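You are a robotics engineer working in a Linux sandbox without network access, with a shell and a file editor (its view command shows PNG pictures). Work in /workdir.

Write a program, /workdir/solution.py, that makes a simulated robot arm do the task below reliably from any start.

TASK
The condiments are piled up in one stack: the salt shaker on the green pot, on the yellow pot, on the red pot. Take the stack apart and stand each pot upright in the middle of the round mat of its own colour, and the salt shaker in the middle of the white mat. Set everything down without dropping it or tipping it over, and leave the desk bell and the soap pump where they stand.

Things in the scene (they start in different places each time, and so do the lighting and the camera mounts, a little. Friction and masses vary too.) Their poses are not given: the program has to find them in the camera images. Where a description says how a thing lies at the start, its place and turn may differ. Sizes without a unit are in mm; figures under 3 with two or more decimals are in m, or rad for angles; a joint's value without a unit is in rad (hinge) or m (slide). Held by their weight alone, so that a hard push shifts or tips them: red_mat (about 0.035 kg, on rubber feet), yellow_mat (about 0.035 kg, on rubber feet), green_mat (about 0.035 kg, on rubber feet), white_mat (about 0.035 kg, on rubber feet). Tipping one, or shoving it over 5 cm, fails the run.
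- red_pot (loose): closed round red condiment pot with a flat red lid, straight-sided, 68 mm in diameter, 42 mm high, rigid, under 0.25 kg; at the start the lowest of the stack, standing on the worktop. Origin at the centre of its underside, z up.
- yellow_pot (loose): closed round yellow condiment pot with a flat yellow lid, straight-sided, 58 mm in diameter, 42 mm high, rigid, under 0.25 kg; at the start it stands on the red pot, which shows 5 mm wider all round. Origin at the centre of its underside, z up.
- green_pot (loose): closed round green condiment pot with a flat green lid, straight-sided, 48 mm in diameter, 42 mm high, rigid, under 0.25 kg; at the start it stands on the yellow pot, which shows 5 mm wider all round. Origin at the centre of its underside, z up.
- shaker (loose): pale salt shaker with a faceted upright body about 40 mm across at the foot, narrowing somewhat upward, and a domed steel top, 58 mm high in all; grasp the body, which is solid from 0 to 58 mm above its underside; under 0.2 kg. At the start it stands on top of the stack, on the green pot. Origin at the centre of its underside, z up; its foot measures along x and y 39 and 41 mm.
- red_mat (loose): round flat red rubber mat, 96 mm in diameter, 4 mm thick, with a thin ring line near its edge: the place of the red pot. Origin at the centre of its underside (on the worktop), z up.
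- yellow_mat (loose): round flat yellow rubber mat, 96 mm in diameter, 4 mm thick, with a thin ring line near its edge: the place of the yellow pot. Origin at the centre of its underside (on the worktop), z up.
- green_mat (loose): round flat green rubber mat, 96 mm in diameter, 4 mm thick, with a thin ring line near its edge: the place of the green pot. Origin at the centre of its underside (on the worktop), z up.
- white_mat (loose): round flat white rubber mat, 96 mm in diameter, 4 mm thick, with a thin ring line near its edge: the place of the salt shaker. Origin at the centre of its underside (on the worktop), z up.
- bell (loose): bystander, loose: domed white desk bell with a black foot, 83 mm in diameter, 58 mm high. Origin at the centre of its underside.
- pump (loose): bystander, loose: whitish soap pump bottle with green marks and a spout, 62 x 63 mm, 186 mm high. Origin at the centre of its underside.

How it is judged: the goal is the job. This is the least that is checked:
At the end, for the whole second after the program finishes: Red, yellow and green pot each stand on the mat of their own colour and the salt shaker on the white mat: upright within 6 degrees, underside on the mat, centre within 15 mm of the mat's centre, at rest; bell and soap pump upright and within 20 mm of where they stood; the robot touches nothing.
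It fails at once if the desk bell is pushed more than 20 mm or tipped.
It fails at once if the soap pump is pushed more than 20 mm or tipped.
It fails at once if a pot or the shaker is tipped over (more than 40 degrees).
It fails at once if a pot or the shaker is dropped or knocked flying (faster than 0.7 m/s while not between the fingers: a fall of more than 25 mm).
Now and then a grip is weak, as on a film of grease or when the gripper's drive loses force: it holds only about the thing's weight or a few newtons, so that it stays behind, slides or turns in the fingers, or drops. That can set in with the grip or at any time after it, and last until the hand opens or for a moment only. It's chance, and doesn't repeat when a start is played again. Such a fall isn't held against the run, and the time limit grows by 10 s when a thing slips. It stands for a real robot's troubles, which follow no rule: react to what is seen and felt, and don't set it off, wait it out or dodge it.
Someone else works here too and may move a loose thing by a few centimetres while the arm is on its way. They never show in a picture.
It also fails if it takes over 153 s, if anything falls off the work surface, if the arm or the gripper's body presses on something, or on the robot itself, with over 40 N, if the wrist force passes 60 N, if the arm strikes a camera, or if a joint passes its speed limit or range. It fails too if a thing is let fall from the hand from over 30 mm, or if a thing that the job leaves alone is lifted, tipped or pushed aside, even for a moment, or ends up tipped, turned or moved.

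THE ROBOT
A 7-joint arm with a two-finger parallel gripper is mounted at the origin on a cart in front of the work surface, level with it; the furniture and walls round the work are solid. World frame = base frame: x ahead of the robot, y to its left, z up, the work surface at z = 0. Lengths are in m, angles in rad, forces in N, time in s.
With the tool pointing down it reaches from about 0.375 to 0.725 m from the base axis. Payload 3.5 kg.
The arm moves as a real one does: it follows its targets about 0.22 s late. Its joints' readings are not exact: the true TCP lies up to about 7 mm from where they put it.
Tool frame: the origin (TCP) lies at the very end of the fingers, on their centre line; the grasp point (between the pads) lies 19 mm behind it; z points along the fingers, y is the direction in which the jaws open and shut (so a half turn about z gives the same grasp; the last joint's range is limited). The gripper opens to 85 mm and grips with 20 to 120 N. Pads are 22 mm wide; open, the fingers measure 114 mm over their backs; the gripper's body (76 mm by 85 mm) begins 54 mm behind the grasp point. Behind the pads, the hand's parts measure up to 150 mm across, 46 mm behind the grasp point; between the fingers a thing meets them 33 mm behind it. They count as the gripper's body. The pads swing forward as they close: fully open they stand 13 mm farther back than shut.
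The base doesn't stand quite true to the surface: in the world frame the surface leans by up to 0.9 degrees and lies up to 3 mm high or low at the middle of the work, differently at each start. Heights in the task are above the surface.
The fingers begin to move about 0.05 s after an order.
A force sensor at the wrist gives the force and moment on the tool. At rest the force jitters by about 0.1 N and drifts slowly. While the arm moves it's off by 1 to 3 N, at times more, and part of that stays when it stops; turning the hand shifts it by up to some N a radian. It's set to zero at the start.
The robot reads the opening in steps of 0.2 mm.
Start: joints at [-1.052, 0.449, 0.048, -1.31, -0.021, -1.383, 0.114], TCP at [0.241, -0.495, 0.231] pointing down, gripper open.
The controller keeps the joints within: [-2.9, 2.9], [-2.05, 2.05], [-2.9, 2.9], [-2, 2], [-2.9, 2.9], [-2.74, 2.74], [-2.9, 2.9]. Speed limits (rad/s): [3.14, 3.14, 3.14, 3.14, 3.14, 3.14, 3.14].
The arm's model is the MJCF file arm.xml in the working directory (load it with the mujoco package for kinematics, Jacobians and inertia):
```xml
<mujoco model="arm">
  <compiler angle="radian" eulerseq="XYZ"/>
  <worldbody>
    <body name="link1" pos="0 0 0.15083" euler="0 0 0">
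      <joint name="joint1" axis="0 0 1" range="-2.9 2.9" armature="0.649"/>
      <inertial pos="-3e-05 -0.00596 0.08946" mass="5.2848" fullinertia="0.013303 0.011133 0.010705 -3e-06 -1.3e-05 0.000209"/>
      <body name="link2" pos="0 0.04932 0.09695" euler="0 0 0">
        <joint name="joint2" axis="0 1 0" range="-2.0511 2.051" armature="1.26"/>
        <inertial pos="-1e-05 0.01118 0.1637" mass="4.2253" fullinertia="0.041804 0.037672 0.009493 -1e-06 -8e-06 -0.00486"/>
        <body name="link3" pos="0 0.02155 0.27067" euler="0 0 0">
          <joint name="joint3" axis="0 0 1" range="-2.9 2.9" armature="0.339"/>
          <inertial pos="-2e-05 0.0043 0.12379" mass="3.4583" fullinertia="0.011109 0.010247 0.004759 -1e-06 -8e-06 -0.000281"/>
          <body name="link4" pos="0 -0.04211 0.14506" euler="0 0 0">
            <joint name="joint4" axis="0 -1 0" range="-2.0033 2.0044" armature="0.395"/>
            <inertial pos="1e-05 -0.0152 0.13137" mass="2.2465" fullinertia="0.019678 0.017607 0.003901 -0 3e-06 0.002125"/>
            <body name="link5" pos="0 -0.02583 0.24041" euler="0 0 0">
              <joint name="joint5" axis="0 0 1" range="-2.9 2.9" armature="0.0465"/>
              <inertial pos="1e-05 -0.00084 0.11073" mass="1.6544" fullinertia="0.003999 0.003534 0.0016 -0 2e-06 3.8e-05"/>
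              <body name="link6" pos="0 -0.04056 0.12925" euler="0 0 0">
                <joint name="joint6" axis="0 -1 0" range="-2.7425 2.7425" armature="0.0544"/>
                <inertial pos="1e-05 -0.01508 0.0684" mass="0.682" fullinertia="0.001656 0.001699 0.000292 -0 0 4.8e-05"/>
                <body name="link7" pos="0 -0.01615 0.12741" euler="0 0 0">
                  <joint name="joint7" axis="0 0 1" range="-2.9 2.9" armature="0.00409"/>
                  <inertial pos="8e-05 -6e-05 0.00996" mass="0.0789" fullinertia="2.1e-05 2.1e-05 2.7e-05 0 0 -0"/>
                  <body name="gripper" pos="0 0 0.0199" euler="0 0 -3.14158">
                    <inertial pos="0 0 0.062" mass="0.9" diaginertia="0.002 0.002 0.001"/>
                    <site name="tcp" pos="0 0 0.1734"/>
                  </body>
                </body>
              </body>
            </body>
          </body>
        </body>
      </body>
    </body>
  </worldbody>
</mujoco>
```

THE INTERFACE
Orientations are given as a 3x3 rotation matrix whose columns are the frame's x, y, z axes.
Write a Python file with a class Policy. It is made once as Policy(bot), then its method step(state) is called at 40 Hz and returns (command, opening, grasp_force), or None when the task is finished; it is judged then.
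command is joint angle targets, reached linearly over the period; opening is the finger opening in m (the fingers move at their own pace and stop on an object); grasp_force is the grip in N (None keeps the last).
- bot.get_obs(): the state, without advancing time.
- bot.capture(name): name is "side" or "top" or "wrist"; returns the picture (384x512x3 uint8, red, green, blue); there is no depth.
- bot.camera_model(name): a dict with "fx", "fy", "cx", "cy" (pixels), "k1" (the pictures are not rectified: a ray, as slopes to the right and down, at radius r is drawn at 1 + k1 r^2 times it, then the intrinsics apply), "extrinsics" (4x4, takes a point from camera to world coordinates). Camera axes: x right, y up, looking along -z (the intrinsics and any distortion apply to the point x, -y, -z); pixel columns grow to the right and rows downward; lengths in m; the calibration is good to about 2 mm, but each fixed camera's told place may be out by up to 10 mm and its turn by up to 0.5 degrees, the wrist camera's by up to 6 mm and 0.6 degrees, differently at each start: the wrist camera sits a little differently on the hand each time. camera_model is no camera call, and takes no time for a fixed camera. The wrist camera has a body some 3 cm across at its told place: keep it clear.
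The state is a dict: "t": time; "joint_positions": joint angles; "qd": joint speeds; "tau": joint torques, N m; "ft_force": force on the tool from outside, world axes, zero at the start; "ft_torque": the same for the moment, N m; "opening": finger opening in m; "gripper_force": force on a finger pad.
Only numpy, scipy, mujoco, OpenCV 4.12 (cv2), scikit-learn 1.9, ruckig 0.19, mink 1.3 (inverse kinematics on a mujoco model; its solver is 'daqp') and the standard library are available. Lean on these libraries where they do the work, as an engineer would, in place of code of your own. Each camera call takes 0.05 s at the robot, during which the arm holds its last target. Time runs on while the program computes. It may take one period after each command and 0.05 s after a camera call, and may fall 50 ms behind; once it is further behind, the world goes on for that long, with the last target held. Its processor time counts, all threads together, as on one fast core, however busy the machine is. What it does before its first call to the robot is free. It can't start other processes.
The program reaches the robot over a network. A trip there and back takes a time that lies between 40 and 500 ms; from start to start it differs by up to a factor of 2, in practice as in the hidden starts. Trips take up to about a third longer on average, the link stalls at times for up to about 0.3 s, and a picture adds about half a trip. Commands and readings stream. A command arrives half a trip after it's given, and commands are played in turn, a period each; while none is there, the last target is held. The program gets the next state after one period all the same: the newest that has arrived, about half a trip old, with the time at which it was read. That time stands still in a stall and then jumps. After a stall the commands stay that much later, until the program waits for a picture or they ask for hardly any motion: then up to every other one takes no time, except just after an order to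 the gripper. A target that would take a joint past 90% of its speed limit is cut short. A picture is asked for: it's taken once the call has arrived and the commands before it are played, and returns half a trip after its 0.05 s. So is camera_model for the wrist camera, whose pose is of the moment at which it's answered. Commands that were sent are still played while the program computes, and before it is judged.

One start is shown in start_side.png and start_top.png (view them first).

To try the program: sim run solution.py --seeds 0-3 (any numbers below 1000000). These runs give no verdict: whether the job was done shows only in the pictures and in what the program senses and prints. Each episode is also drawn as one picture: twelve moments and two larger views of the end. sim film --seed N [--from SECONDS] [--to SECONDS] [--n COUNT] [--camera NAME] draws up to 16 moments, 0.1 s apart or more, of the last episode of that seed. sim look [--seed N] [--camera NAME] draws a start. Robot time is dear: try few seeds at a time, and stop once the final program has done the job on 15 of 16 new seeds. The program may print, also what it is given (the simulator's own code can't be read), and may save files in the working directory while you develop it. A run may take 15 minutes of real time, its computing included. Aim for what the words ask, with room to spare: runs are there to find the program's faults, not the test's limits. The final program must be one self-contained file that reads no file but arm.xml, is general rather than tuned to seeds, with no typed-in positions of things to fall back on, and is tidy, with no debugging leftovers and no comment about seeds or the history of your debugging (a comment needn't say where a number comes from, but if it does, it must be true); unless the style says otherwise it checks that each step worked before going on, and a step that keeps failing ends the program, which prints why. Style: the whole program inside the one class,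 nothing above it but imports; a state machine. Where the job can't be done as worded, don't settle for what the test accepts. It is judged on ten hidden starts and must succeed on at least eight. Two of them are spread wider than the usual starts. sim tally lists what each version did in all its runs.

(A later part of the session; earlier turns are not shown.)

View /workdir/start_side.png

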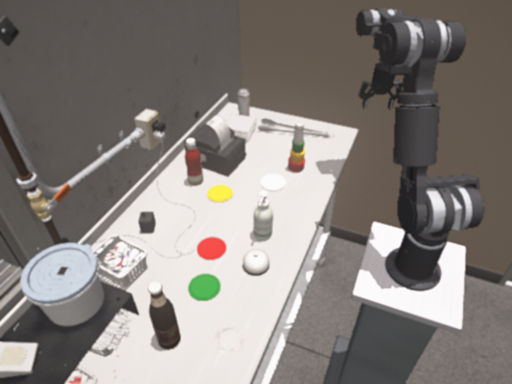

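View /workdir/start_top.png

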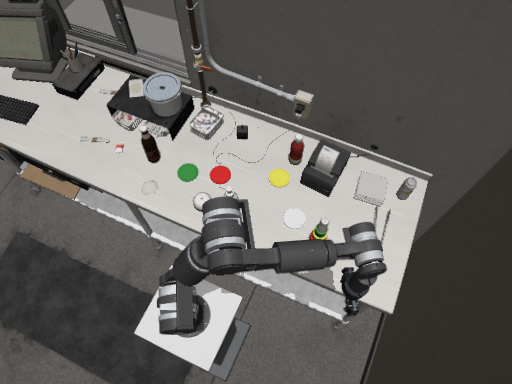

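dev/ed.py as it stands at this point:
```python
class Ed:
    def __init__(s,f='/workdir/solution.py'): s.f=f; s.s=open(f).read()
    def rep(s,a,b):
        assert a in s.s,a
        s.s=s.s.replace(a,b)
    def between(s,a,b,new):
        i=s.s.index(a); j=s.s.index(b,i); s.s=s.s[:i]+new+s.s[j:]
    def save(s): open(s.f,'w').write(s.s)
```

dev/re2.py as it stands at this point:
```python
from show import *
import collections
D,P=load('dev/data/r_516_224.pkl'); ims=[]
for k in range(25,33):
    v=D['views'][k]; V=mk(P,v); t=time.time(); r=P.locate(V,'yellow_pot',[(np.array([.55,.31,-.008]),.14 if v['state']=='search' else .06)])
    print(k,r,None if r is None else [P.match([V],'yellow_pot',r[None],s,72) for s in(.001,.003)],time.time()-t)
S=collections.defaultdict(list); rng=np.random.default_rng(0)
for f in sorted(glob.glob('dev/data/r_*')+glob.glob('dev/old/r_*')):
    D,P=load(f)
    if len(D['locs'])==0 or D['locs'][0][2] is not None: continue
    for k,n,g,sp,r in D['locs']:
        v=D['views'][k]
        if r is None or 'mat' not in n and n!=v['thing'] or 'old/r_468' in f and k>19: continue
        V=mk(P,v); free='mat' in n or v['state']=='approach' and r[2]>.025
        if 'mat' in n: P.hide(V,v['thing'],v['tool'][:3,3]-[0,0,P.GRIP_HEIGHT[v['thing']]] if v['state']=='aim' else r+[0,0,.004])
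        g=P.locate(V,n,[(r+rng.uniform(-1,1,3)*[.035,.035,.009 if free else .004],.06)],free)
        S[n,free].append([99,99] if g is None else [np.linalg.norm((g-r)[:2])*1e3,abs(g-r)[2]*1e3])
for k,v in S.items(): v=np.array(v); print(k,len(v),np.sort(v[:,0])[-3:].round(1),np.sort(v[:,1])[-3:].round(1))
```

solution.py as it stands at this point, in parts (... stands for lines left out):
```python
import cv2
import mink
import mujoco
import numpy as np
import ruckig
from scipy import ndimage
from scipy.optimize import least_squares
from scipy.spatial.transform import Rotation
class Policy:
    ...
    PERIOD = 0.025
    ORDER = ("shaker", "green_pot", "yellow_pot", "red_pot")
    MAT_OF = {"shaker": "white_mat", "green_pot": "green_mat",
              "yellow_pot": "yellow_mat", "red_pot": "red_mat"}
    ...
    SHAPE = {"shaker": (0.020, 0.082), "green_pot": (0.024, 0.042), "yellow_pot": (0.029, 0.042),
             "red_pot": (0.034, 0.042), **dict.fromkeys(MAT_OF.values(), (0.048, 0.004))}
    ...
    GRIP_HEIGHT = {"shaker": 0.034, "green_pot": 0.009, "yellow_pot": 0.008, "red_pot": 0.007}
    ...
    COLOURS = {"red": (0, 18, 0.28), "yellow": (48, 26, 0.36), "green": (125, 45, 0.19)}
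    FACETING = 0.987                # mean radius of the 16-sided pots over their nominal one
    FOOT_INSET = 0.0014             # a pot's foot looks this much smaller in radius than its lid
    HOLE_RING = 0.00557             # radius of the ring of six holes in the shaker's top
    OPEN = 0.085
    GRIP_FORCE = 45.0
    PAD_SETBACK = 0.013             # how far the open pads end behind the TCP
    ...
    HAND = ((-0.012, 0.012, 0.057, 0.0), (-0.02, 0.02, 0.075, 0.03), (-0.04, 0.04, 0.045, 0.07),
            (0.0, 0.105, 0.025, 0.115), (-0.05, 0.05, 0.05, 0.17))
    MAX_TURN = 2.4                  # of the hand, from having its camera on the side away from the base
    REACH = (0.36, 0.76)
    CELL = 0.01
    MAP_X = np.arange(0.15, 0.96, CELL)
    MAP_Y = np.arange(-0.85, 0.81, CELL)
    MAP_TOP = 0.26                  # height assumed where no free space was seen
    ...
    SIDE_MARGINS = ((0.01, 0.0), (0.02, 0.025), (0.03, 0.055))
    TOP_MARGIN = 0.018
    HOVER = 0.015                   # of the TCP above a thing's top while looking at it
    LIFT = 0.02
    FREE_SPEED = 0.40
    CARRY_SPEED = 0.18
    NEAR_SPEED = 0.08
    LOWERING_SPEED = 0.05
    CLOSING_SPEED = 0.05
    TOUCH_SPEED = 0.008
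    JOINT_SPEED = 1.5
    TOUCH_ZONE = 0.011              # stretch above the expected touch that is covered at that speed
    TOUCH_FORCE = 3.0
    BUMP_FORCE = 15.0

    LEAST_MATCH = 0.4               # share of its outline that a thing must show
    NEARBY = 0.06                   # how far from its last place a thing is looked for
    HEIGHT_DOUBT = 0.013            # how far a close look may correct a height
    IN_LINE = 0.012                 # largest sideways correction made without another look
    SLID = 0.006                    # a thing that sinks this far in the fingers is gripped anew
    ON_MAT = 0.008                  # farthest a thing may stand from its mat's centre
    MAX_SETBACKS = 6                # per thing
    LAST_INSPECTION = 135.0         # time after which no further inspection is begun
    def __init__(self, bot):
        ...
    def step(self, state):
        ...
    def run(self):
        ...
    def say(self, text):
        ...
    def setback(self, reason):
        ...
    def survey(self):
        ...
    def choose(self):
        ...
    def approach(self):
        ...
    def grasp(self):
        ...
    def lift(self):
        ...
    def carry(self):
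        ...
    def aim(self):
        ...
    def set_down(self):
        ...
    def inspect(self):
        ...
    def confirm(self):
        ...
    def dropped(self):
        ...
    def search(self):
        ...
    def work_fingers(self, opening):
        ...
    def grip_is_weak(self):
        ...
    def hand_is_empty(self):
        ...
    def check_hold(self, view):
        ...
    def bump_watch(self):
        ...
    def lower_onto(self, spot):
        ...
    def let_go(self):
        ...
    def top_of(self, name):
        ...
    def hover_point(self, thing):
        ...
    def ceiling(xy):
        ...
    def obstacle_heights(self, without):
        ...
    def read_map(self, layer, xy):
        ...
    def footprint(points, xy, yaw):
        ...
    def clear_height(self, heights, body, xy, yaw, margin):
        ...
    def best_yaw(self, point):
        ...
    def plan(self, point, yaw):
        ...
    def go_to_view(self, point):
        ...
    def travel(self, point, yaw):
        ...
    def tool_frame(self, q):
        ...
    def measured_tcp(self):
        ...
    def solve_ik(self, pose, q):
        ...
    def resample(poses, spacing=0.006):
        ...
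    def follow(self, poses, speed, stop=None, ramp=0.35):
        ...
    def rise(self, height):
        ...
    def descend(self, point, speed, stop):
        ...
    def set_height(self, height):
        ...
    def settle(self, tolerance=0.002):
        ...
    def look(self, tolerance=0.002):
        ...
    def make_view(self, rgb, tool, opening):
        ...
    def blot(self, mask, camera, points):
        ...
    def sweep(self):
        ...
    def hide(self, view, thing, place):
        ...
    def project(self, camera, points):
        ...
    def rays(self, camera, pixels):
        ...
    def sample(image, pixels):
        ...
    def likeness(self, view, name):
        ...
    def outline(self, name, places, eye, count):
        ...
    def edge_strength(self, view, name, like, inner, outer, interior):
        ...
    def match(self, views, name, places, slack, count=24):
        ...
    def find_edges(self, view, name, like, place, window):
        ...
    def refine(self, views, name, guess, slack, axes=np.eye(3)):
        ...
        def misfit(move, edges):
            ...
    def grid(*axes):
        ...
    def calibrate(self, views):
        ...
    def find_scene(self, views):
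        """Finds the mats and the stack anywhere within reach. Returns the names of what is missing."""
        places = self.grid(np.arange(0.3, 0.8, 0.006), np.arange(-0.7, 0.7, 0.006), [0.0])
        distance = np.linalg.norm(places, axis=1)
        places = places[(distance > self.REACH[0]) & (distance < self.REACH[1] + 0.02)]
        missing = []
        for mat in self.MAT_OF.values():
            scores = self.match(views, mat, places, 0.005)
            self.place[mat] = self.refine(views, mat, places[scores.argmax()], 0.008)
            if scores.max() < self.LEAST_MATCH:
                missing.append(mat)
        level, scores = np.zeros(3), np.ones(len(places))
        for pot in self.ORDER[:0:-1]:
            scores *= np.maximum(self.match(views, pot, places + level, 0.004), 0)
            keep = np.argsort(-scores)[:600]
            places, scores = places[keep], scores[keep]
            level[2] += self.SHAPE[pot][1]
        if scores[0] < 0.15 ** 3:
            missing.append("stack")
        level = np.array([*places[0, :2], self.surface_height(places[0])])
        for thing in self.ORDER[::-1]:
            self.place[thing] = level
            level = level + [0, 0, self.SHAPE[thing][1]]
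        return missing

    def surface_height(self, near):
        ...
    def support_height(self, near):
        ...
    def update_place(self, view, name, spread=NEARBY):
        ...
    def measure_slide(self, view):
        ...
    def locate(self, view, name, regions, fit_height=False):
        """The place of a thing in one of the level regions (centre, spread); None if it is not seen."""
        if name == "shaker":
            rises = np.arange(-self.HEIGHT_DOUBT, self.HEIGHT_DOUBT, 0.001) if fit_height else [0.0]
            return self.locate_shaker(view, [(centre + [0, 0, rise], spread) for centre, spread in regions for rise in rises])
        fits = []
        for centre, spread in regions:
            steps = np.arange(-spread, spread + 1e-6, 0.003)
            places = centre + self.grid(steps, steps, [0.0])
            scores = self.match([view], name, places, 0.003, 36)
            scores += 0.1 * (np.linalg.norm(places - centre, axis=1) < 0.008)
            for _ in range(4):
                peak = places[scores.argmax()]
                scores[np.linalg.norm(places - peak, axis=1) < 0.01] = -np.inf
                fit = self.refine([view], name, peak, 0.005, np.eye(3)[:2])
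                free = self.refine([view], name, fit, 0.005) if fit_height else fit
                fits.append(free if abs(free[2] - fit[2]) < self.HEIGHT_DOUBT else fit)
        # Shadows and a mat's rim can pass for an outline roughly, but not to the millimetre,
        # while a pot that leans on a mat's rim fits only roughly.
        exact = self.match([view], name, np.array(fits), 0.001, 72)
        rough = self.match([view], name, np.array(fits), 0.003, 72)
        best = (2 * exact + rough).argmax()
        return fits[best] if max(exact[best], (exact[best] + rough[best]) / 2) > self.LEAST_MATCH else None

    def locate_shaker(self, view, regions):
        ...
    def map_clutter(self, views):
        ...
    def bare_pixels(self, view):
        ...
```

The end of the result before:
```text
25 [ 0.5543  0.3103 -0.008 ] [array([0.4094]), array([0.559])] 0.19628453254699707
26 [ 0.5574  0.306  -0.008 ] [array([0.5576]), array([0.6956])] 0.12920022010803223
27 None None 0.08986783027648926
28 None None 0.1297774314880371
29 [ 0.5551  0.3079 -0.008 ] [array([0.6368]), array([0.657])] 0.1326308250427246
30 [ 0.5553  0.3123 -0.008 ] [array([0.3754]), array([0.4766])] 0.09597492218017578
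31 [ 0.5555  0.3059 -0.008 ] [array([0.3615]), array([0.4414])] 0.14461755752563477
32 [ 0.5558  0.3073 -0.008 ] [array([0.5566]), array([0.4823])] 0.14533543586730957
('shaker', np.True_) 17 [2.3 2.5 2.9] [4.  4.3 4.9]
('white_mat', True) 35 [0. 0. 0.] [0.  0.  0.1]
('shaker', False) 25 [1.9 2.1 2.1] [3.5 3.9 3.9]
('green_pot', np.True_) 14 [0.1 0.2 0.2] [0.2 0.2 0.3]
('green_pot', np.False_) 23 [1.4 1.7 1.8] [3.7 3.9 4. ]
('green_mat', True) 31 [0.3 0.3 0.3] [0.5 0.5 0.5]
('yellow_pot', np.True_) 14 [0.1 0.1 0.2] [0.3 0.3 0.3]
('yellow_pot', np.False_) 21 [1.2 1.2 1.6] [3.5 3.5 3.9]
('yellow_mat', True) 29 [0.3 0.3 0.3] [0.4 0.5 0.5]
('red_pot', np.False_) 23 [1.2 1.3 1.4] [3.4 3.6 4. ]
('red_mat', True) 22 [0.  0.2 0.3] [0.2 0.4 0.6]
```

```bash
cd /workdir/dev; python - <<'E'
from ed import Ed
e=Ed()
e.rep('''    LEAST_MATCH = 0.4               # share of its outline that a thing must show
''','''    # Share of its outline that a thing must show; shadows can mimic more of the white mat's.
    LEAST_MATCH = {**dict.fromkeys(SHAPE, 0.3), "white_mat": 0.4}
''')
e.rep("if scores.max() < self.LEAST_MATCH:","if scores.max() < self.LEAST_MATCH[mat]:")
e.rep("> self.LEAST_MATCH else","> self.LEAST_MATCH[name] else")
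e.save()
E
cd ..; python dev/re2.py | head -8; cat solution.py
```

```text
25 [ 0.5543  0.3103 -0.008 ] [array([0.4094]), array([0.559])] 0.17014217376708984
26 [ 0.5574  0.306  -0.008 ] [array([0.5576]), array([0.6956])] 0.1308424472808838
27 [ 0.5554  0.3124 -0.008 ] [array([0.3364]), array([0.4082])] 0.0891263484954834
28 [ 0.5553  0.3059 -0.008 ] [array([0.3453]), array([0.3984])] 0.1317427158355713
29 [ 0.5551  0.3079 -0.008 ] [array([0.6368]), array([0.657])] 0.13427996635437012
30 [ 0.5553  0.3123 -0.008 ] [array([0.3754]), array([0.4766])] 0.0897526741027832
31 [ 0.5555  0.3059 -0.008 ] [array([0.3615]), array([0.4414])] 0.13434171676635742
32 [ 0.5558  0.3073 -0.008 ] [array([0.5566]), array([0.4823])] 0.1443021297454834
import cv2
import mink
import mujoco
import numpy as np
import ruckig
from scipy import ndimage
from scipy.optimize import least_squares
from scipy.spatial.transform import Rotation


class Policy:
    """Unstacks the condiments and stands each one on its mat.

    A state machine: each state is a generator that yields once per control period and
    returns the next state.

        survey -> choose -> approach -> grasp -> lift -> carry -> set_down -> confirm -> choose
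        choose -> inspect -> done (or back to choose, if something is out of place)
        any step that fails -> recover -> approach (or the program ends and says why)

    Everything is found with the wrist camera. A hand pose is (x, y, z, yaw, tilt) of the TCP;
    the place of a thing is the centre of its underside.
    """

    PERIOD = 0.025
    ORDER = ("shaker", "green_pot", "yellow_pot", "red_pot")
    MAT_OF = {"shaker": "white_mat", "green_pot": "green_mat",
              "yellow_pot": "yellow_mat", "red_pot": "red_mat"}
    # Radius and height. In the pictures the shaker's steel top ends 82 mm above its underside.
    SHAPE = {"shaker": (0.020, 0.082), "green_pot": (0.024, 0.042), "yellow_pot": (0.029, 0.042),
             "red_pot": (0.034, 0.042), **dict.fromkeys(MAT_OF.values(), (0.048, 0.004))}
    # Height of the TCP above the underside when gripping: clear of the pot below and of the palm.
    GRIP_HEIGHT = {"shaker": 0.034, "green_pot": 0.009, "yellow_pot": 0.008, "red_pot": 0.007}
    # Centre and half width of each colour's hue, in degrees, and its least saturation.
    COLOURS = {"red": (0, 18, 0.28), "yellow": (48, 26, 0.36), "green": (125, 45, 0.19)}
    FACETING = 0.987                # mean radius of the 16-sided pots over their nominal one
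    FOOT_INSET = 0.0014             # a pot's foot looks this much smaller in radius than its lid
    HOLE_RING = 0.00557             # radius of the ring of six holes in the shaker's top

    OPEN = 0.085
    GRIP_FORCE = 45.0
    PAD_SETBACK = 0.013             # how far the open pads end behind the TCP
    # Boxes round the hand in the tool frame: x from, x to, half width in y, height above the TCP.
    HAND = ((-0.012, 0.012, 0.057, 0.0), (-0.02, 0.02, 0.075, 0.03), (-0.04, 0.04, 0.045, 0.07),
            (0.0, 0.105, 0.025, 0.115), (-0.05, 0.05, 0.05, 0.17))
    MAX_TURN = 2.4                  # of the hand, from having its camera on the side away from the base
    REACH = (0.36, 0.76)

    CELL = 0.01
    MAP_X = np.arange(0.15, 0.96, CELL)
    MAP_Y = np.arange(-0.85, 0.81, CELL)
    MAP_TOP = 0.26                  # height assumed where no free space was seen
    # Room kept beside obstacles, and from how far off a path's ends, where the hand is slow, it applies.
    SIDE_MARGINS = ((0.01, 0.0), (0.02, 0.025), (0.03, 0.055))
    TOP_MARGIN = 0.018
    HOVER = 0.015                   # of the TCP above a thing's top while looking at it
    LIFT = 0.02

    FREE_SPEED = 0.40
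    CARRY_SPEED = 0.18
    NEAR_SPEED = 0.08
    LOWERING_SPEED = 0.05
    CLOSING_SPEED = 0.05
    TOUCH_SPEED = 0.008
    JOINT_SPEED = 1.5
    TOUCH_ZONE = 0.011              # stretch above the expected touch that is covered at that speed
    TOUCH_FORCE = 3.0
    BUMP_FORCE = 15.0

    # Share of its outline that a thing must show; shadows can mimic more of the white mat's.
    LEAST_MATCH = {**dict.fromkeys(SHAPE, 0.3), "white_mat": 0.4}
    NEARBY = 0.06                   # how far from its last place a thing is looked for
    HEIGHT_DOUBT = 0.013            # how far a close look may correct a height
    IN_LINE = 0.012                 # largest sideways correction made without another look
    SLID = 0.006                    # a thing that sinks this far in the fingers is gripped anew
    ON_MAT = 0.008                  # farthest a thing may stand from its mat's centre
    MAX_SETBACKS = 6                # per thing
    LAST_INSPECTION = 135.0         # time after which no further inspection is begun

    def __init__(self, bot):
        self.bot = bot
        model = mujoco.MjModel.from_xml_path("arm.xml")
        self.arm = mink.Configuration(model)
        self.tcp_task = mink.FrameTask("tcp", "site", position_cost=1.0, orientation_cost=0.3)
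        self.elbow_task = mink.PostureTask(model, cost=np.array([0, 0, 5e-3, 0, 0, 0, 0]))
        self.elbow_task.set_target(np.zeros(7))
        self.limits = [mink.ConfigurationLimit(model, min_distance_from_limits=0.04)]
        self.cells = self.grid(self.MAP_X, self.MAP_Y).reshape(len(self.MAP_X), -1, 2)
        self.hand = np.vstack([self.grid(np.linspace(back, front, int((front - back) / 0.025) + 2),
                                         np.linspace(-half, half, int(2 * half / 0.025) + 2), [height])
                               for back, front, half, height in self.HAND])

        self.obs = bot.get_obs()
        self.q = np.array(self.obs["joint_positions"])
        self.opening = self.OPEN
        tool = self.tool_frame(self.q)
        self.pose = np.array([*tool[:3, 3], np.arctan2(tool[1, 0], tool[0, 0]), 0.0])
        self.lens = bot.camera_model("wrist")
        self.mount = np.linalg.inv(tool) @ np.array(self.lens["extrinsics"])

        self.place = {}             # last known place of each thing and mat
        self.clutter = None         # height map of everything else
        self.edge_gap = None        # map of the distance to the edge of the seen worktop
        self.stack = list(self.ORDER)
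        self.placed = set()
        self.inspected = set()      # placed things seen on their mats since the last set-down
        self.thing = None           # the thing being worked on
        self.held = None            # while it is in the hand: how far its underside is below the TCP
        self.grip_width = None
        self.setbacks = dict.fromkeys(self.ORDER, 0)
        self.machine = self.run()

    def step(self, state):
        self.obs = state
        if next(self.machine, "finished") == "finished":
            return None
        return self.q, self.opening, self.GRIP_FORCE

    def run(self):
        state = self.survey
        try:
            while state is not None:
                state = yield from state()
        except RuntimeError as reason:
            self.say(f"giving up: {reason}")

    def say(self, text):
        print(f"[{self.obs['t']:5.1f} s] {text}")

    def setback(self, reason):
        self.say(f"{self.thing}: {reason}")
        self.setbacks[self.thing] += 1
        if self.setbacks[self.thing] > self.MAX_SETBACKS:
            raise RuntimeError(f"too many setbacks with the {self.thing}, the last: {reason}")

    # ------------------------------------------------------------------ states

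    def survey(self):
        """Calibrates the camera, finds the stack and the mats, and maps what is in the way."""
        views = []
        for _ in range(2):
            views += yield from self.sweep()
            self.calibrate(views)
            missing = self.find_scene(views)
            if not missing:
                self.map_clutter(views)
                return self.choose
        raise RuntimeError(f"cannot find: {', '.join(missing)}")

    def choose(self):
        """Picks the next thing to move; then has each one inspected; then ends."""
        waiting = [thing for thing in self.ORDER if thing not in self.placed]
        if waiting:
            self.thing = waiting[0]
            return self.approach
        unchecked = self.placed - self.inspected
        if unchecked and self.obs["t"] < self.LAST_INSPECTION:
            self.thing = min(unchecked, key=lambda thing: np.linalg.norm(self.place[thing] - self.pose[:3]))
            return self.inspect
        yield from self.rise(self.pose[2] + 0.04)
        yield from self.settle(0.01)
        self.say("done: everything was seen standing on its mat")
        return None

    def approach(self):
        """Hovers over the thing and measures where it stands now."""
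        thing = self.thing
        yaw = self.best_yaw(self.place[thing] + [0, 0, self.GRIP_HEIGHT[thing]])
        yield from self.travel(self.hover_point(thing), yaw)
        view = yield from self.look()
        if not self.update_place(view, thing):
            self.setback("not where it was last seen")
            return self.search
        if np.linalg.norm(self.place[thing][:2] - self.pose[:2]) > self.IN_LINE:
            self.setback("found off to the side, lining up again")
            return self.approach
        return self.grasp

    def grasp(self):
        """Goes down round the thing and closes the fingers on it."""
        thing, above = self.thing, self.pose[2]
        goal = self.place[thing] + [0, 0, self.GRIP_HEIGHT[thing]]
        if not (yield from self.descend(goal, self.NEAR_SPEED, self.bump_watch())):
            self.setback("the hand met something on the way down")
            yield from self.rise(above)
            return self.approach
        yield from self.settle()
        while self.opening > 2 * self.SHAPE[thing][0] - 0.01:
            self.opening -= self.CLOSING_SPEED * self.PERIOD
            yield
        yield from self.work_fingers(0.0)
        self.grip_width = self.obs["opening"]
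        if abs(self.grip_width - 2 * self.SHAPE[thing][0]) > 0.01:
            self.setback(f"the fingers closed to {1000 * self.grip_width:.0f} mm, which is not its width")
            yield from self.let_go()
            return self.approach
        self.held = self.GRIP_HEIGHT[thing]
        if thing in self.stack:
            self.stack.remove(thing)
        return self.lift

    def lift(self):
        """Raises the thing a little and checks that it came along."""
        yield from self.follow([self.pose + [0, 0, self.LIFT, 0, 0]], self.NEAR_SPEED, ramp=0.2)
        view = yield from self.look()
        if self.hand_is_empty():
            self.setback("stayed behind")
            self.held = None
            yield from self.let_go()
            return self.approach
        if not self.check_hold(view) or self.grip_is_weak():
            self.setback("not held firmly, gripping it anew")
            if not (yield from self.lower_onto(self.place[self.thing])):
                return self.dropped
            yield from self.let_go()
            return self.approach
        return self.carry

    def carry(self):
        """Takes the thing to its mat, low enough to stay upright should it fall."""
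        mat_top = self.top_of(self.MAT_OF[self.thing])
        yaw = self.best_yaw(mat_top + [0, 0, self.held])
        arrived = yield from self.travel(mat_top + [0, 0, self.SHAPE[self.thing][1] + 0.008], yaw)
        return self.aim if arrived else self.dropped

    def aim(self):
        """Measures where the mat lies now and how the thing sits in the hand."""
        mat = self.MAT_OF[self.thing]
        for extra_height in (0, 0.06, 0.12):
            if extra_height:
                yield from self.rise(self.place[mat][2] + self.SHAPE[self.thing][1] + extra_height)
            view = yield from self.look()
            if self.hand_is_empty():
                return self.dropped
            if not self.check_hold(view):
                self.say(f"{self.thing}: slid or turned in the fingers, setting it down with extra care")
            self.hide(view, self.thing, view["tool"][:3, 3] - [0, 0, self.held])
            if self.update_place(view, mat, self.NEARBY + extra_height / 2):
                break
        else:
            yield from self.lower_onto(self.top_of(mat))
            yield from self.let_go()
            raise RuntimeError(f"cannot find the {mat}")
        if extra_height or np.linalg.norm(self.place[mat][:2] - self.pose[:2]) > self.IN_LINE:
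            self.setback("its mat lies off to the side, lining up again")
            return self.carry
        return self.set_down

    def set_down(self):
        """Stands the thing on its mat and lets go."""
        self.inspected.clear()
        if not (yield from self.lower_onto(self.top_of(self.MAT_OF[self.thing]))):
            return self.dropped
        yield from self.let_go()
        return self.confirm

    def inspect(self):
        """Goes back to a placed thing, in case it was moved meanwhile."""
        point = self.hover_point(self.thing)
        yield from self.travel(point, self.best_yaw(point))
        return self.confirm

    def confirm(self):
        """Checks from above that the thing stands in the middle of its mat."""
        thing, mat = self.thing, self.MAT_OF[self.thing]
        self.placed.discard(thing)
        view = yield from self.look()
        if not self.update_place(view, thing):
            self.setback("not seen on its mat")
            return self.search
        self.hide(view, thing, self.place[thing])
        if not self.update_place(view, mat):
            self.setback("no mat seen under it")
            return self.approach
        offset = np.linalg.norm((self.place[thing] - self.place[mat])[:2])
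        if offset > self.ON_MAT:
            self.setback(f"stands {1000 * offset:.0f} mm from the middle of its mat")
            return self.approach
        self.say(f"{thing}: on its mat, {1000 * offset:.1f} mm from the middle")
        self.placed.add(thing)
        self.inspected.add(thing)
        return self.choose

    def dropped(self):
        """The thing has left the hand: notes where, and gets the fingers out of its way."""
        self.setback("slipped out of the hand")
        spot = self.measured_tcp()
        self.place[self.thing] = np.array([*spot[:2], self.surface_height(spot)])
        self.held = None
        yield from self.rise(self.pose[2] + 0.04)
        yield from self.work_fingers(self.OPEN)
        return self.search

    def search(self):
        """Looks for the thing from higher up, over its last place and then round about."""
        thing = self.thing
        centre = self.hover_point(thing) + [0, 0, 0.09]
        for shift in ((0, 0), (0, 0.12), (0, -0.12), (-0.12, 0), (0.1, 0)):
            point = centre + [*shift, 0]
            point[:2] *= np.clip(np.hypot(*point[:2]), 0.42, 0.68) / np.hypot(*point[:2])
            if not (yield from self.go_to_view(point)):
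                continue
            view = yield from self.look()
            if thing in self.stack:
                if self.update_place(view, thing, 0.15):
< truncated lines 314-653 >
...ue) / 6 + 0.5, 0, 1)

    def outline(self, name, places, eye, count):
        """The edges seen from the eye, for each place: points, outward normals, and which lie within the silhouette."""
        if name == "pads":
            half, z = self.OPEN / 2, -self.PAD_SETBACK
            edges = [(x, side * half, z, 0, -side, 0) for side in (-1, 1) for x in np.linspace(-0.007, 0.007, 8)]
            edges += [(0.011, side * (half + y), z, 1, 0, 0) for side in (-1, 1) for y in np.linspace(0.002, 0.006, 5)]
            edges = np.array(edges)
            return places[:, None] + edges[:, :3], edges[None, :, 3:], False
        radius, height = self.SHAPE[name]
        to_eye = eye[:2] - places[:, :2]
        facing = np.arctan2(to_eye[:, 1:], to_eye[:, :1])
        near_side = np.arccos(np.minimum(radius / np.linalg.norm(to_eye, axis=1, keepdims=True), 1))
        angles = np.linspace(-np.pi, np.pi, count, endpoint=False) + 0 * facing
        heights, radii, interior = np.full(count, height), np.full(count, radius), False
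        if name.endswith("pot"):
            foot = np.linspace(-1, 1, count // 2)
            interior = np.c_[np.abs(angles) < near_side, np.zeros((len(places), len(foot)), bool)]
            angles, heights = np.c_[angles, near_side * foot], np.r_[heights, 0 * foot]
            radii = self.FACETING * radius - self.FOOT_INSET * (heights == 0)
        normals = np.stack([np.cos(facing + angles), np.sin(facing + angles), 0 * angles], -1)
        return places[:, None] + radii[:, None] * normals + heights[:, None] * [0, 0, 1], normals, interior

    def edge_strength(self, view, name, like, inner, outer, interior):
        """How much pairs of pixels look like the two sides of the thing's edge; 1 is a clear edge."""
        like_in, like_out = self.sample(like, inner), self.sample(like, outer)
        brighter = self.sample(view["light"], inner) - self.sample(view["light"], outer)
        if name == "pads":
            return -brighter / 2
        if name == "white_mat":
            return like_in * brighter / 0.08
        if name.endswith("mat"):
            return like_in - like_out
        # A pot's wall is darker than its lid and than a mat of the same colour.
        shading = np.tanh(np.maximum(np.where(interior, brighter, -brighter), 0) / 0.15)
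        return like_in * (like_out * shading + np.where(interior, 0, 1 - like_out))

    def match(self, views, name, places, slack, count=24):
        """For each place, the share of the thing's visible outline that lies within slack of an edge."""
        total, seen = np.zeros(len(places)), np.full(len(places), count / 6)
        for view in views:
            camera = view["tool"] @ self.mount
            near = np.flatnonzero(np.abs(self.project(camera, places) - [256, 192]).max(axis=1) < 400)
            if len(near) == 0:
                continue
            points, normals, interior = self.outline(name, places[near], camera[:3, 3], count)
            inner, outer = (self.project(camera, points + side * slack * normals) for side in (-1, 1))
            visible = self.sample(view["clear"], inner) * self.sample(view["clear"], outer)
            strength = self.edge_strength(view, name, self.likeness(view, name), inner, outer, interior)
            total[near] += (visible * np.clip(strength, -1, 1)).sum(axis=1)
            seen[near] += visible.sum(axis=1)
        return total / seen

    def find_edges(self, view, name, like, place, window):
        """Outline points that have an edge within the window: their offsets from the place, normals and edge pixels."""
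        camera = view["tool"] @ self.mount
        points, normals, interior = self.outline(name, place[None], camera[:3, 3], 72)
        pixels = self.project(camera, points[0])
        across = self.project(camera, points[0] + window * normals[0]) - pixels
        unit = across / (np.linalg.norm(across, axis=1, keepdims=True) + 1e-9)
        line = pixels[:, None] + np.linspace(-1, 1, 41)[:, None] * across[:, None]
        strength = self.edge_strength(view, name, like, line - unit[:, None], line + unit[:, None], np.transpose(interior))
        peak = strength.max(axis=1, keepdims=True)
        at_peak = line[np.arange(len(line)), strength.argmax(axis=1)]
        weight = np.maximum(strength - 0.6 * peak, 0) * (np.linalg.norm(line - at_peak[:, None], axis=2) < 2) + 1e-9
        found = (weight[..., None] * line).sum(axis=1) / weight.sum(axis=1, keepdims=True)
        good = (peak[:, 0] > 0.25) & self.sample(view["clear"], line).all(axis=1)
        return camera, points[0][good] - place, unit[good], found[good]

    def refine(self, views, name, guess, slack, axes=np.eye(3)):
        """Fits the outline to the edges by moving it along the axes from a guess good to about slack."""
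        def misfit(move, edges):
            errors = [((self.project(camera, guess + move @ axes + points) - found) * unit).sum(axis=1)
                      for camera, points, unit, found in edges]
            return np.concatenate([*errors, move / 0.01])

        likes = [self.likeness(view, name) for view in views]
        move = np.zeros(len(axes))
        for window in (slack, 0.6 * slack, 0.4 * slack):
            edges = [self.find_edges(view, name, like, guess + move @ axes, window) for view, like in zip(views, likes)]
            move = least_squares(misfit, move, loss="cauchy", f_scale=0.8, x_scale=1e-3, args=(edges,)).x
        return guess + move @ axes

    @staticmethod
    def grid(*axes):
        return np.stack(np.meshgrid(*axes, indexing="ij"), -1).reshape(-1, len(axes))

    def calibrate(self, views):
        """Corrects the camera's place on the hand from where it sees the open pads."""
        view = self.make_view(np.max([view["rgb"] for view in views], axis=0), np.eye(4), self.OPEN)
        view["clear"][:] = 1
        shifts = self.grid(*[np.arange(-0.009, 0.0091, 0.001)] * 3)
        scores = self.match([view], "pads", shifts, 0.0008)
        if scores.max() < 0.2:
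            raise RuntimeError("cannot see the finger pads in the wrist pictures")
        self.mount[:3, 3] -= self.refine([view], "pads", shifts[scores.argmax()], 0.002)

    def find_scene(self, views):
        """Finds the mats and the stack anywhere within reach. Returns the names of what is missing."""
        places = self.grid(np.arange(0.3, 0.8, 0.006), np.arange(-0.7, 0.7, 0.006), [0.0])
        distance = np.linalg.norm(places, axis=1)
        places = places[(distance > self.REACH[0]) & (distance < self.REACH[1] + 0.02)]
        missing = []
        for mat in self.MAT_OF.values():
            scores = self.match(views, mat, places, 0.005)
            self.place[mat] = self.refine(views, mat, places[scores.argmax()], 0.008)
            if scores.max() < self.LEAST_MATCH[mat]:
                missing.append(mat)
        level, scores = np.zeros(3), np.ones(len(places))
        for pot in self.ORDER[:0:-1]:
            scores *= np.maximum(self.match(views, pot, places + level, 0.004), 0)
            keep = np.argsort(-scores)[:600]
            places, scores = places[keep], scores[keep]
            level[2] += self.SHAPE[pot][1]
        if scores[0] < 0.15 ** 3:
            missing.append("stack")
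        level = np.array([*places[0, :2], self.surface_height(places[0])])
        for thing in self.ORDER[::-1]:
            self.place[thing] = level
            level = level + [0, 0, self.SHAPE[thing][1]]
        return missing

    def surface_height(self, near):
        """Height of the worktop near a point, from the mats, the nearer ones counting more."""
        mats = np.array([self.place[mat] for mat in self.MAT_OF.values()])
        return np.average(mats[:, 2], weights=1 / (0.01 + ((mats - near)[:, :2] ** 2).sum(axis=1)))

    def support_height(self, near):
        """Height of the worktop, or of a mat, under a loose thing."""
        for mat in self.MAT_OF.values():
            if np.linalg.norm((self.place[mat] - near)[:2]) < self.SHAPE[mat][0]:
                return self.top_of(mat)[2]
        return self.surface_height(near)

    def update_place(self, view, name, spread=NEARBY):
        """Measures a thing near its last place; the stack moves with its top. False if it is not seen."""
        # Heights come from apparent size, except for loose things, whose support gives theirs.
        found = self.locate(view, name, [(self.place[name], spread)], name.endswith("mat") or name in self.stack)
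        if found is None:
            return False
        shift = found - self.place[name]
        for moved in self.stack if name in self.stack else [name]:
            self.place[moved] = self.place[moved] + shift
        return True

    def measure_slide(self, view):
        """How far the held thing has sunk in the fingers, or None if it no longer hangs straight."""
        thing, origin, down = self.thing, view["tool"][:3, 3], view["tool"][:3, 2]
        slides = np.arange(-0.004, 0.032, 0.002)
        places = origin + (self.GRIP_HEIGHT[thing] + slides[:, None]) * down
        if thing == "shaker":
            # Its holes lie below the edge of the picture until it sinks.
            found = self.locate_shaker(view, [(place, 0.002) for place in places])
            return 0.0 if found is None else (found - origin) @ down - self.GRIP_HEIGHT[thing]
        scores = self.match([view], thing, places, 0.001, 72)
        return slides[(scores - 3 * np.abs(slides)).argmax()] if scores.max() > 0.2 else None

    def locate(self, view, name, regions, fit_height=False):
        """The place of a thing in one of the level regions (centre, spread); None if it is not seen."""
        if name == "shaker":
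            rises = np.arange(-self.HEIGHT_DOUBT, self.HEIGHT_DOUBT, 0.001) if fit_height else [0.0]
            return self.locate_shaker(view, [(centre + [0, 0, rise], spread) for centre, spread in regions for rise in rises])
        fits = []
        for centre, spread in regions:
            steps = np.arange(-spread, spread + 1e-6, 0.003)
            places = centre + self.grid(steps, steps, [0.0])
            scores = self.match([view], name, places, 0.003, 36)
            scores += 0.1 * (np.linalg.norm(places - centre, axis=1) < 0.008)
            for _ in range(4):
                peak = places[scores.argmax()]
                scores[np.linalg.norm(places - peak, axis=1) < 0.01] = -np.inf
                fit = self.refine([view], name, peak, 0.005, np.eye(3)[:2])
                free = self.refine([view], name, fit, 0.005) if fit_height else fit
                fits.append(free if abs(free[2] - fit[2]) < self.HEIGHT_DOUBT else fit)
        # Shadows and a mat's rim can pass for an outline roughly, but not to the millimetre,
        # while a pot that leans on a mat's rim fits only roughly.
        exact = self.match([view], name, np.array(fits), 0.001, 72)
        rough = self.match([view], name, np.array(fits), 0.003, 72)
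        best = (2 * exact + rough).argmax()
        return fits[best] if max(exact[best], (exact[best] + rough[best]) / 2) > self.LEAST_MATCH[name] else None

    def locate_shaker(self, view, regions):
        """Finds the upright shaker by the hexagon of dark holes in its top."""
        camera = view["tool"] @ self.mount
        dark = cv2.morphologyEx(view["light"], cv2.MORPH_BLACKHAT, cv2.getStructuringElement(cv2.MORPH_ELLIPSE, (11, 11)))
        dots = np.empty((0, 2))
        for depth in (0.4, 0.7):
            _, _, stats, centres = cv2.connectedComponentsWithStats((dark > depth).astype(np.uint8))
            size, area = stats[:, 2:4].max(axis=1), stats[:, 4]
            dots = np.vstack([dots, centres[(area >= 3) & (size <= 11) & (area > 0.5 * size ** 2)]])
        if len(dots) == 0:
            return None
        rays, corners = self.rays(camera, dots), np.exp(1j * np.pi / 3 * np.arange(6))
        best, least = None, 0.2
        for guess, spread in regions:
            # The dots as complex numbers in the plane of the top, from the guess, in ring radii.
            drop = guess[2] + self.SHAPE["shaker"][1] - camera[2, 3]
            spots = (camera[:2, 3] + rays[:, :2] * drop / rays[:, 2:] - guess[:2]) @ [1, 1j] / self.HOLE_RING
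            reach = spread / self.HOLE_RING
            spots = spots[np.abs(spots) < 1.5 * reach + 2]
            for first, second in np.argwhere(np.abs(np.abs(spots - spots[:, None]) - 1) < 0.15):
                centre = spots[first] + (spots[second] - spots[first]) * corners[1]
                gaps = np.abs((centre + (spots[first] - centre) * corners)[:, None] - spots)
                hit = gaps.min(axis=1) < 0.25
                if hit.sum() < 4:
                    continue
                holes = spots[gaps.argmin(axis=1)[hit]]
                centre, arm = np.linalg.lstsq(np.c_[np.ones(len(holes)), corners[hit]], holes, rcond=None)[0]
                error = (np.abs(centre + arm * corners[hit] - holes).mean() + abs(abs(arm) - 1) / 2
                         + 0.04 * (6 - len(holes)) + 0.02 * abs(centre) / reach)
                if error < least:
                    best, least = guess + self.HOLE_RING * np.array([centre.real, centre.imag, 0]), error
        return best

    def map_clutter(self, views):
        """Carves a height map: space is free wherever a camera saw bare worktop or a mat through it."""
        levels = np.arange(0.0, self.MAP_TOP, self.CELL)
        voxels = self.grid(self.MAP_X, self.MAP_Y, levels).reshape(-1, len(levels), 3)
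        free = np.zeros(voxels.shape[:2], bool)
        for view in views:
            free |= self.sample(self.bare_pixels(view), self.project(view["tool"] @ self.mount, voxels)) > 0
        heights = np.where(free.any(axis=1), levels[free.argmax(axis=1)], self.MAP_TOP).reshape(self.cells.shape[:2])

        worktop = np.zeros(heights.shape, np.uint8)
        cv2.fillConvexPoly(worktop, cv2.convexHull(np.argwhere(heights == 0)[:, ::-1].astype(np.int32)), 1)
        heights[(np.cumsum(worktop, axis=0) <= 2) & worktop.any(axis=0)] = 0       # the air before the front edge
        for place in self.place.values():
            heights[np.linalg.norm(self.cells - place[:2], axis=2) < 0.06] = 0
        self.clutter = heights
        self.edge_gap = ndimage.distance_transform_edt(worktop) * self.CELL

    def bare_pixels(self, view):
        """Mask of the large, even, well-lit regions: bare worktop and mats."""
        light = cv2.GaussianBlur(view["light"], (0, 0), 1.0)
        even = cv2.morphologyEx(light, cv2.MORPH_GRADIENT, np.ones((3, 3))) < 0.03
        lit = light > np.percentile(light[even], 75) - 0.25
        mats = np.max([self.likeness(view, colour) for colour in self.COLOURS], axis=0) > 0.5
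        mask = cv2.morphologyEx((even & (lit | mats)).astype(np.uint8) & view["clear"], cv2.MORPH_OPEN, np.ones((5, 5)))
        _, labels, stats, _ = cv2.connectedComponentsWithStats(mask, connectivity=4)
        return cv2.erode(mask * (stats[labels, cv2.CC_STAT_AREA] > 1500), np.ones((3, 3)))
```

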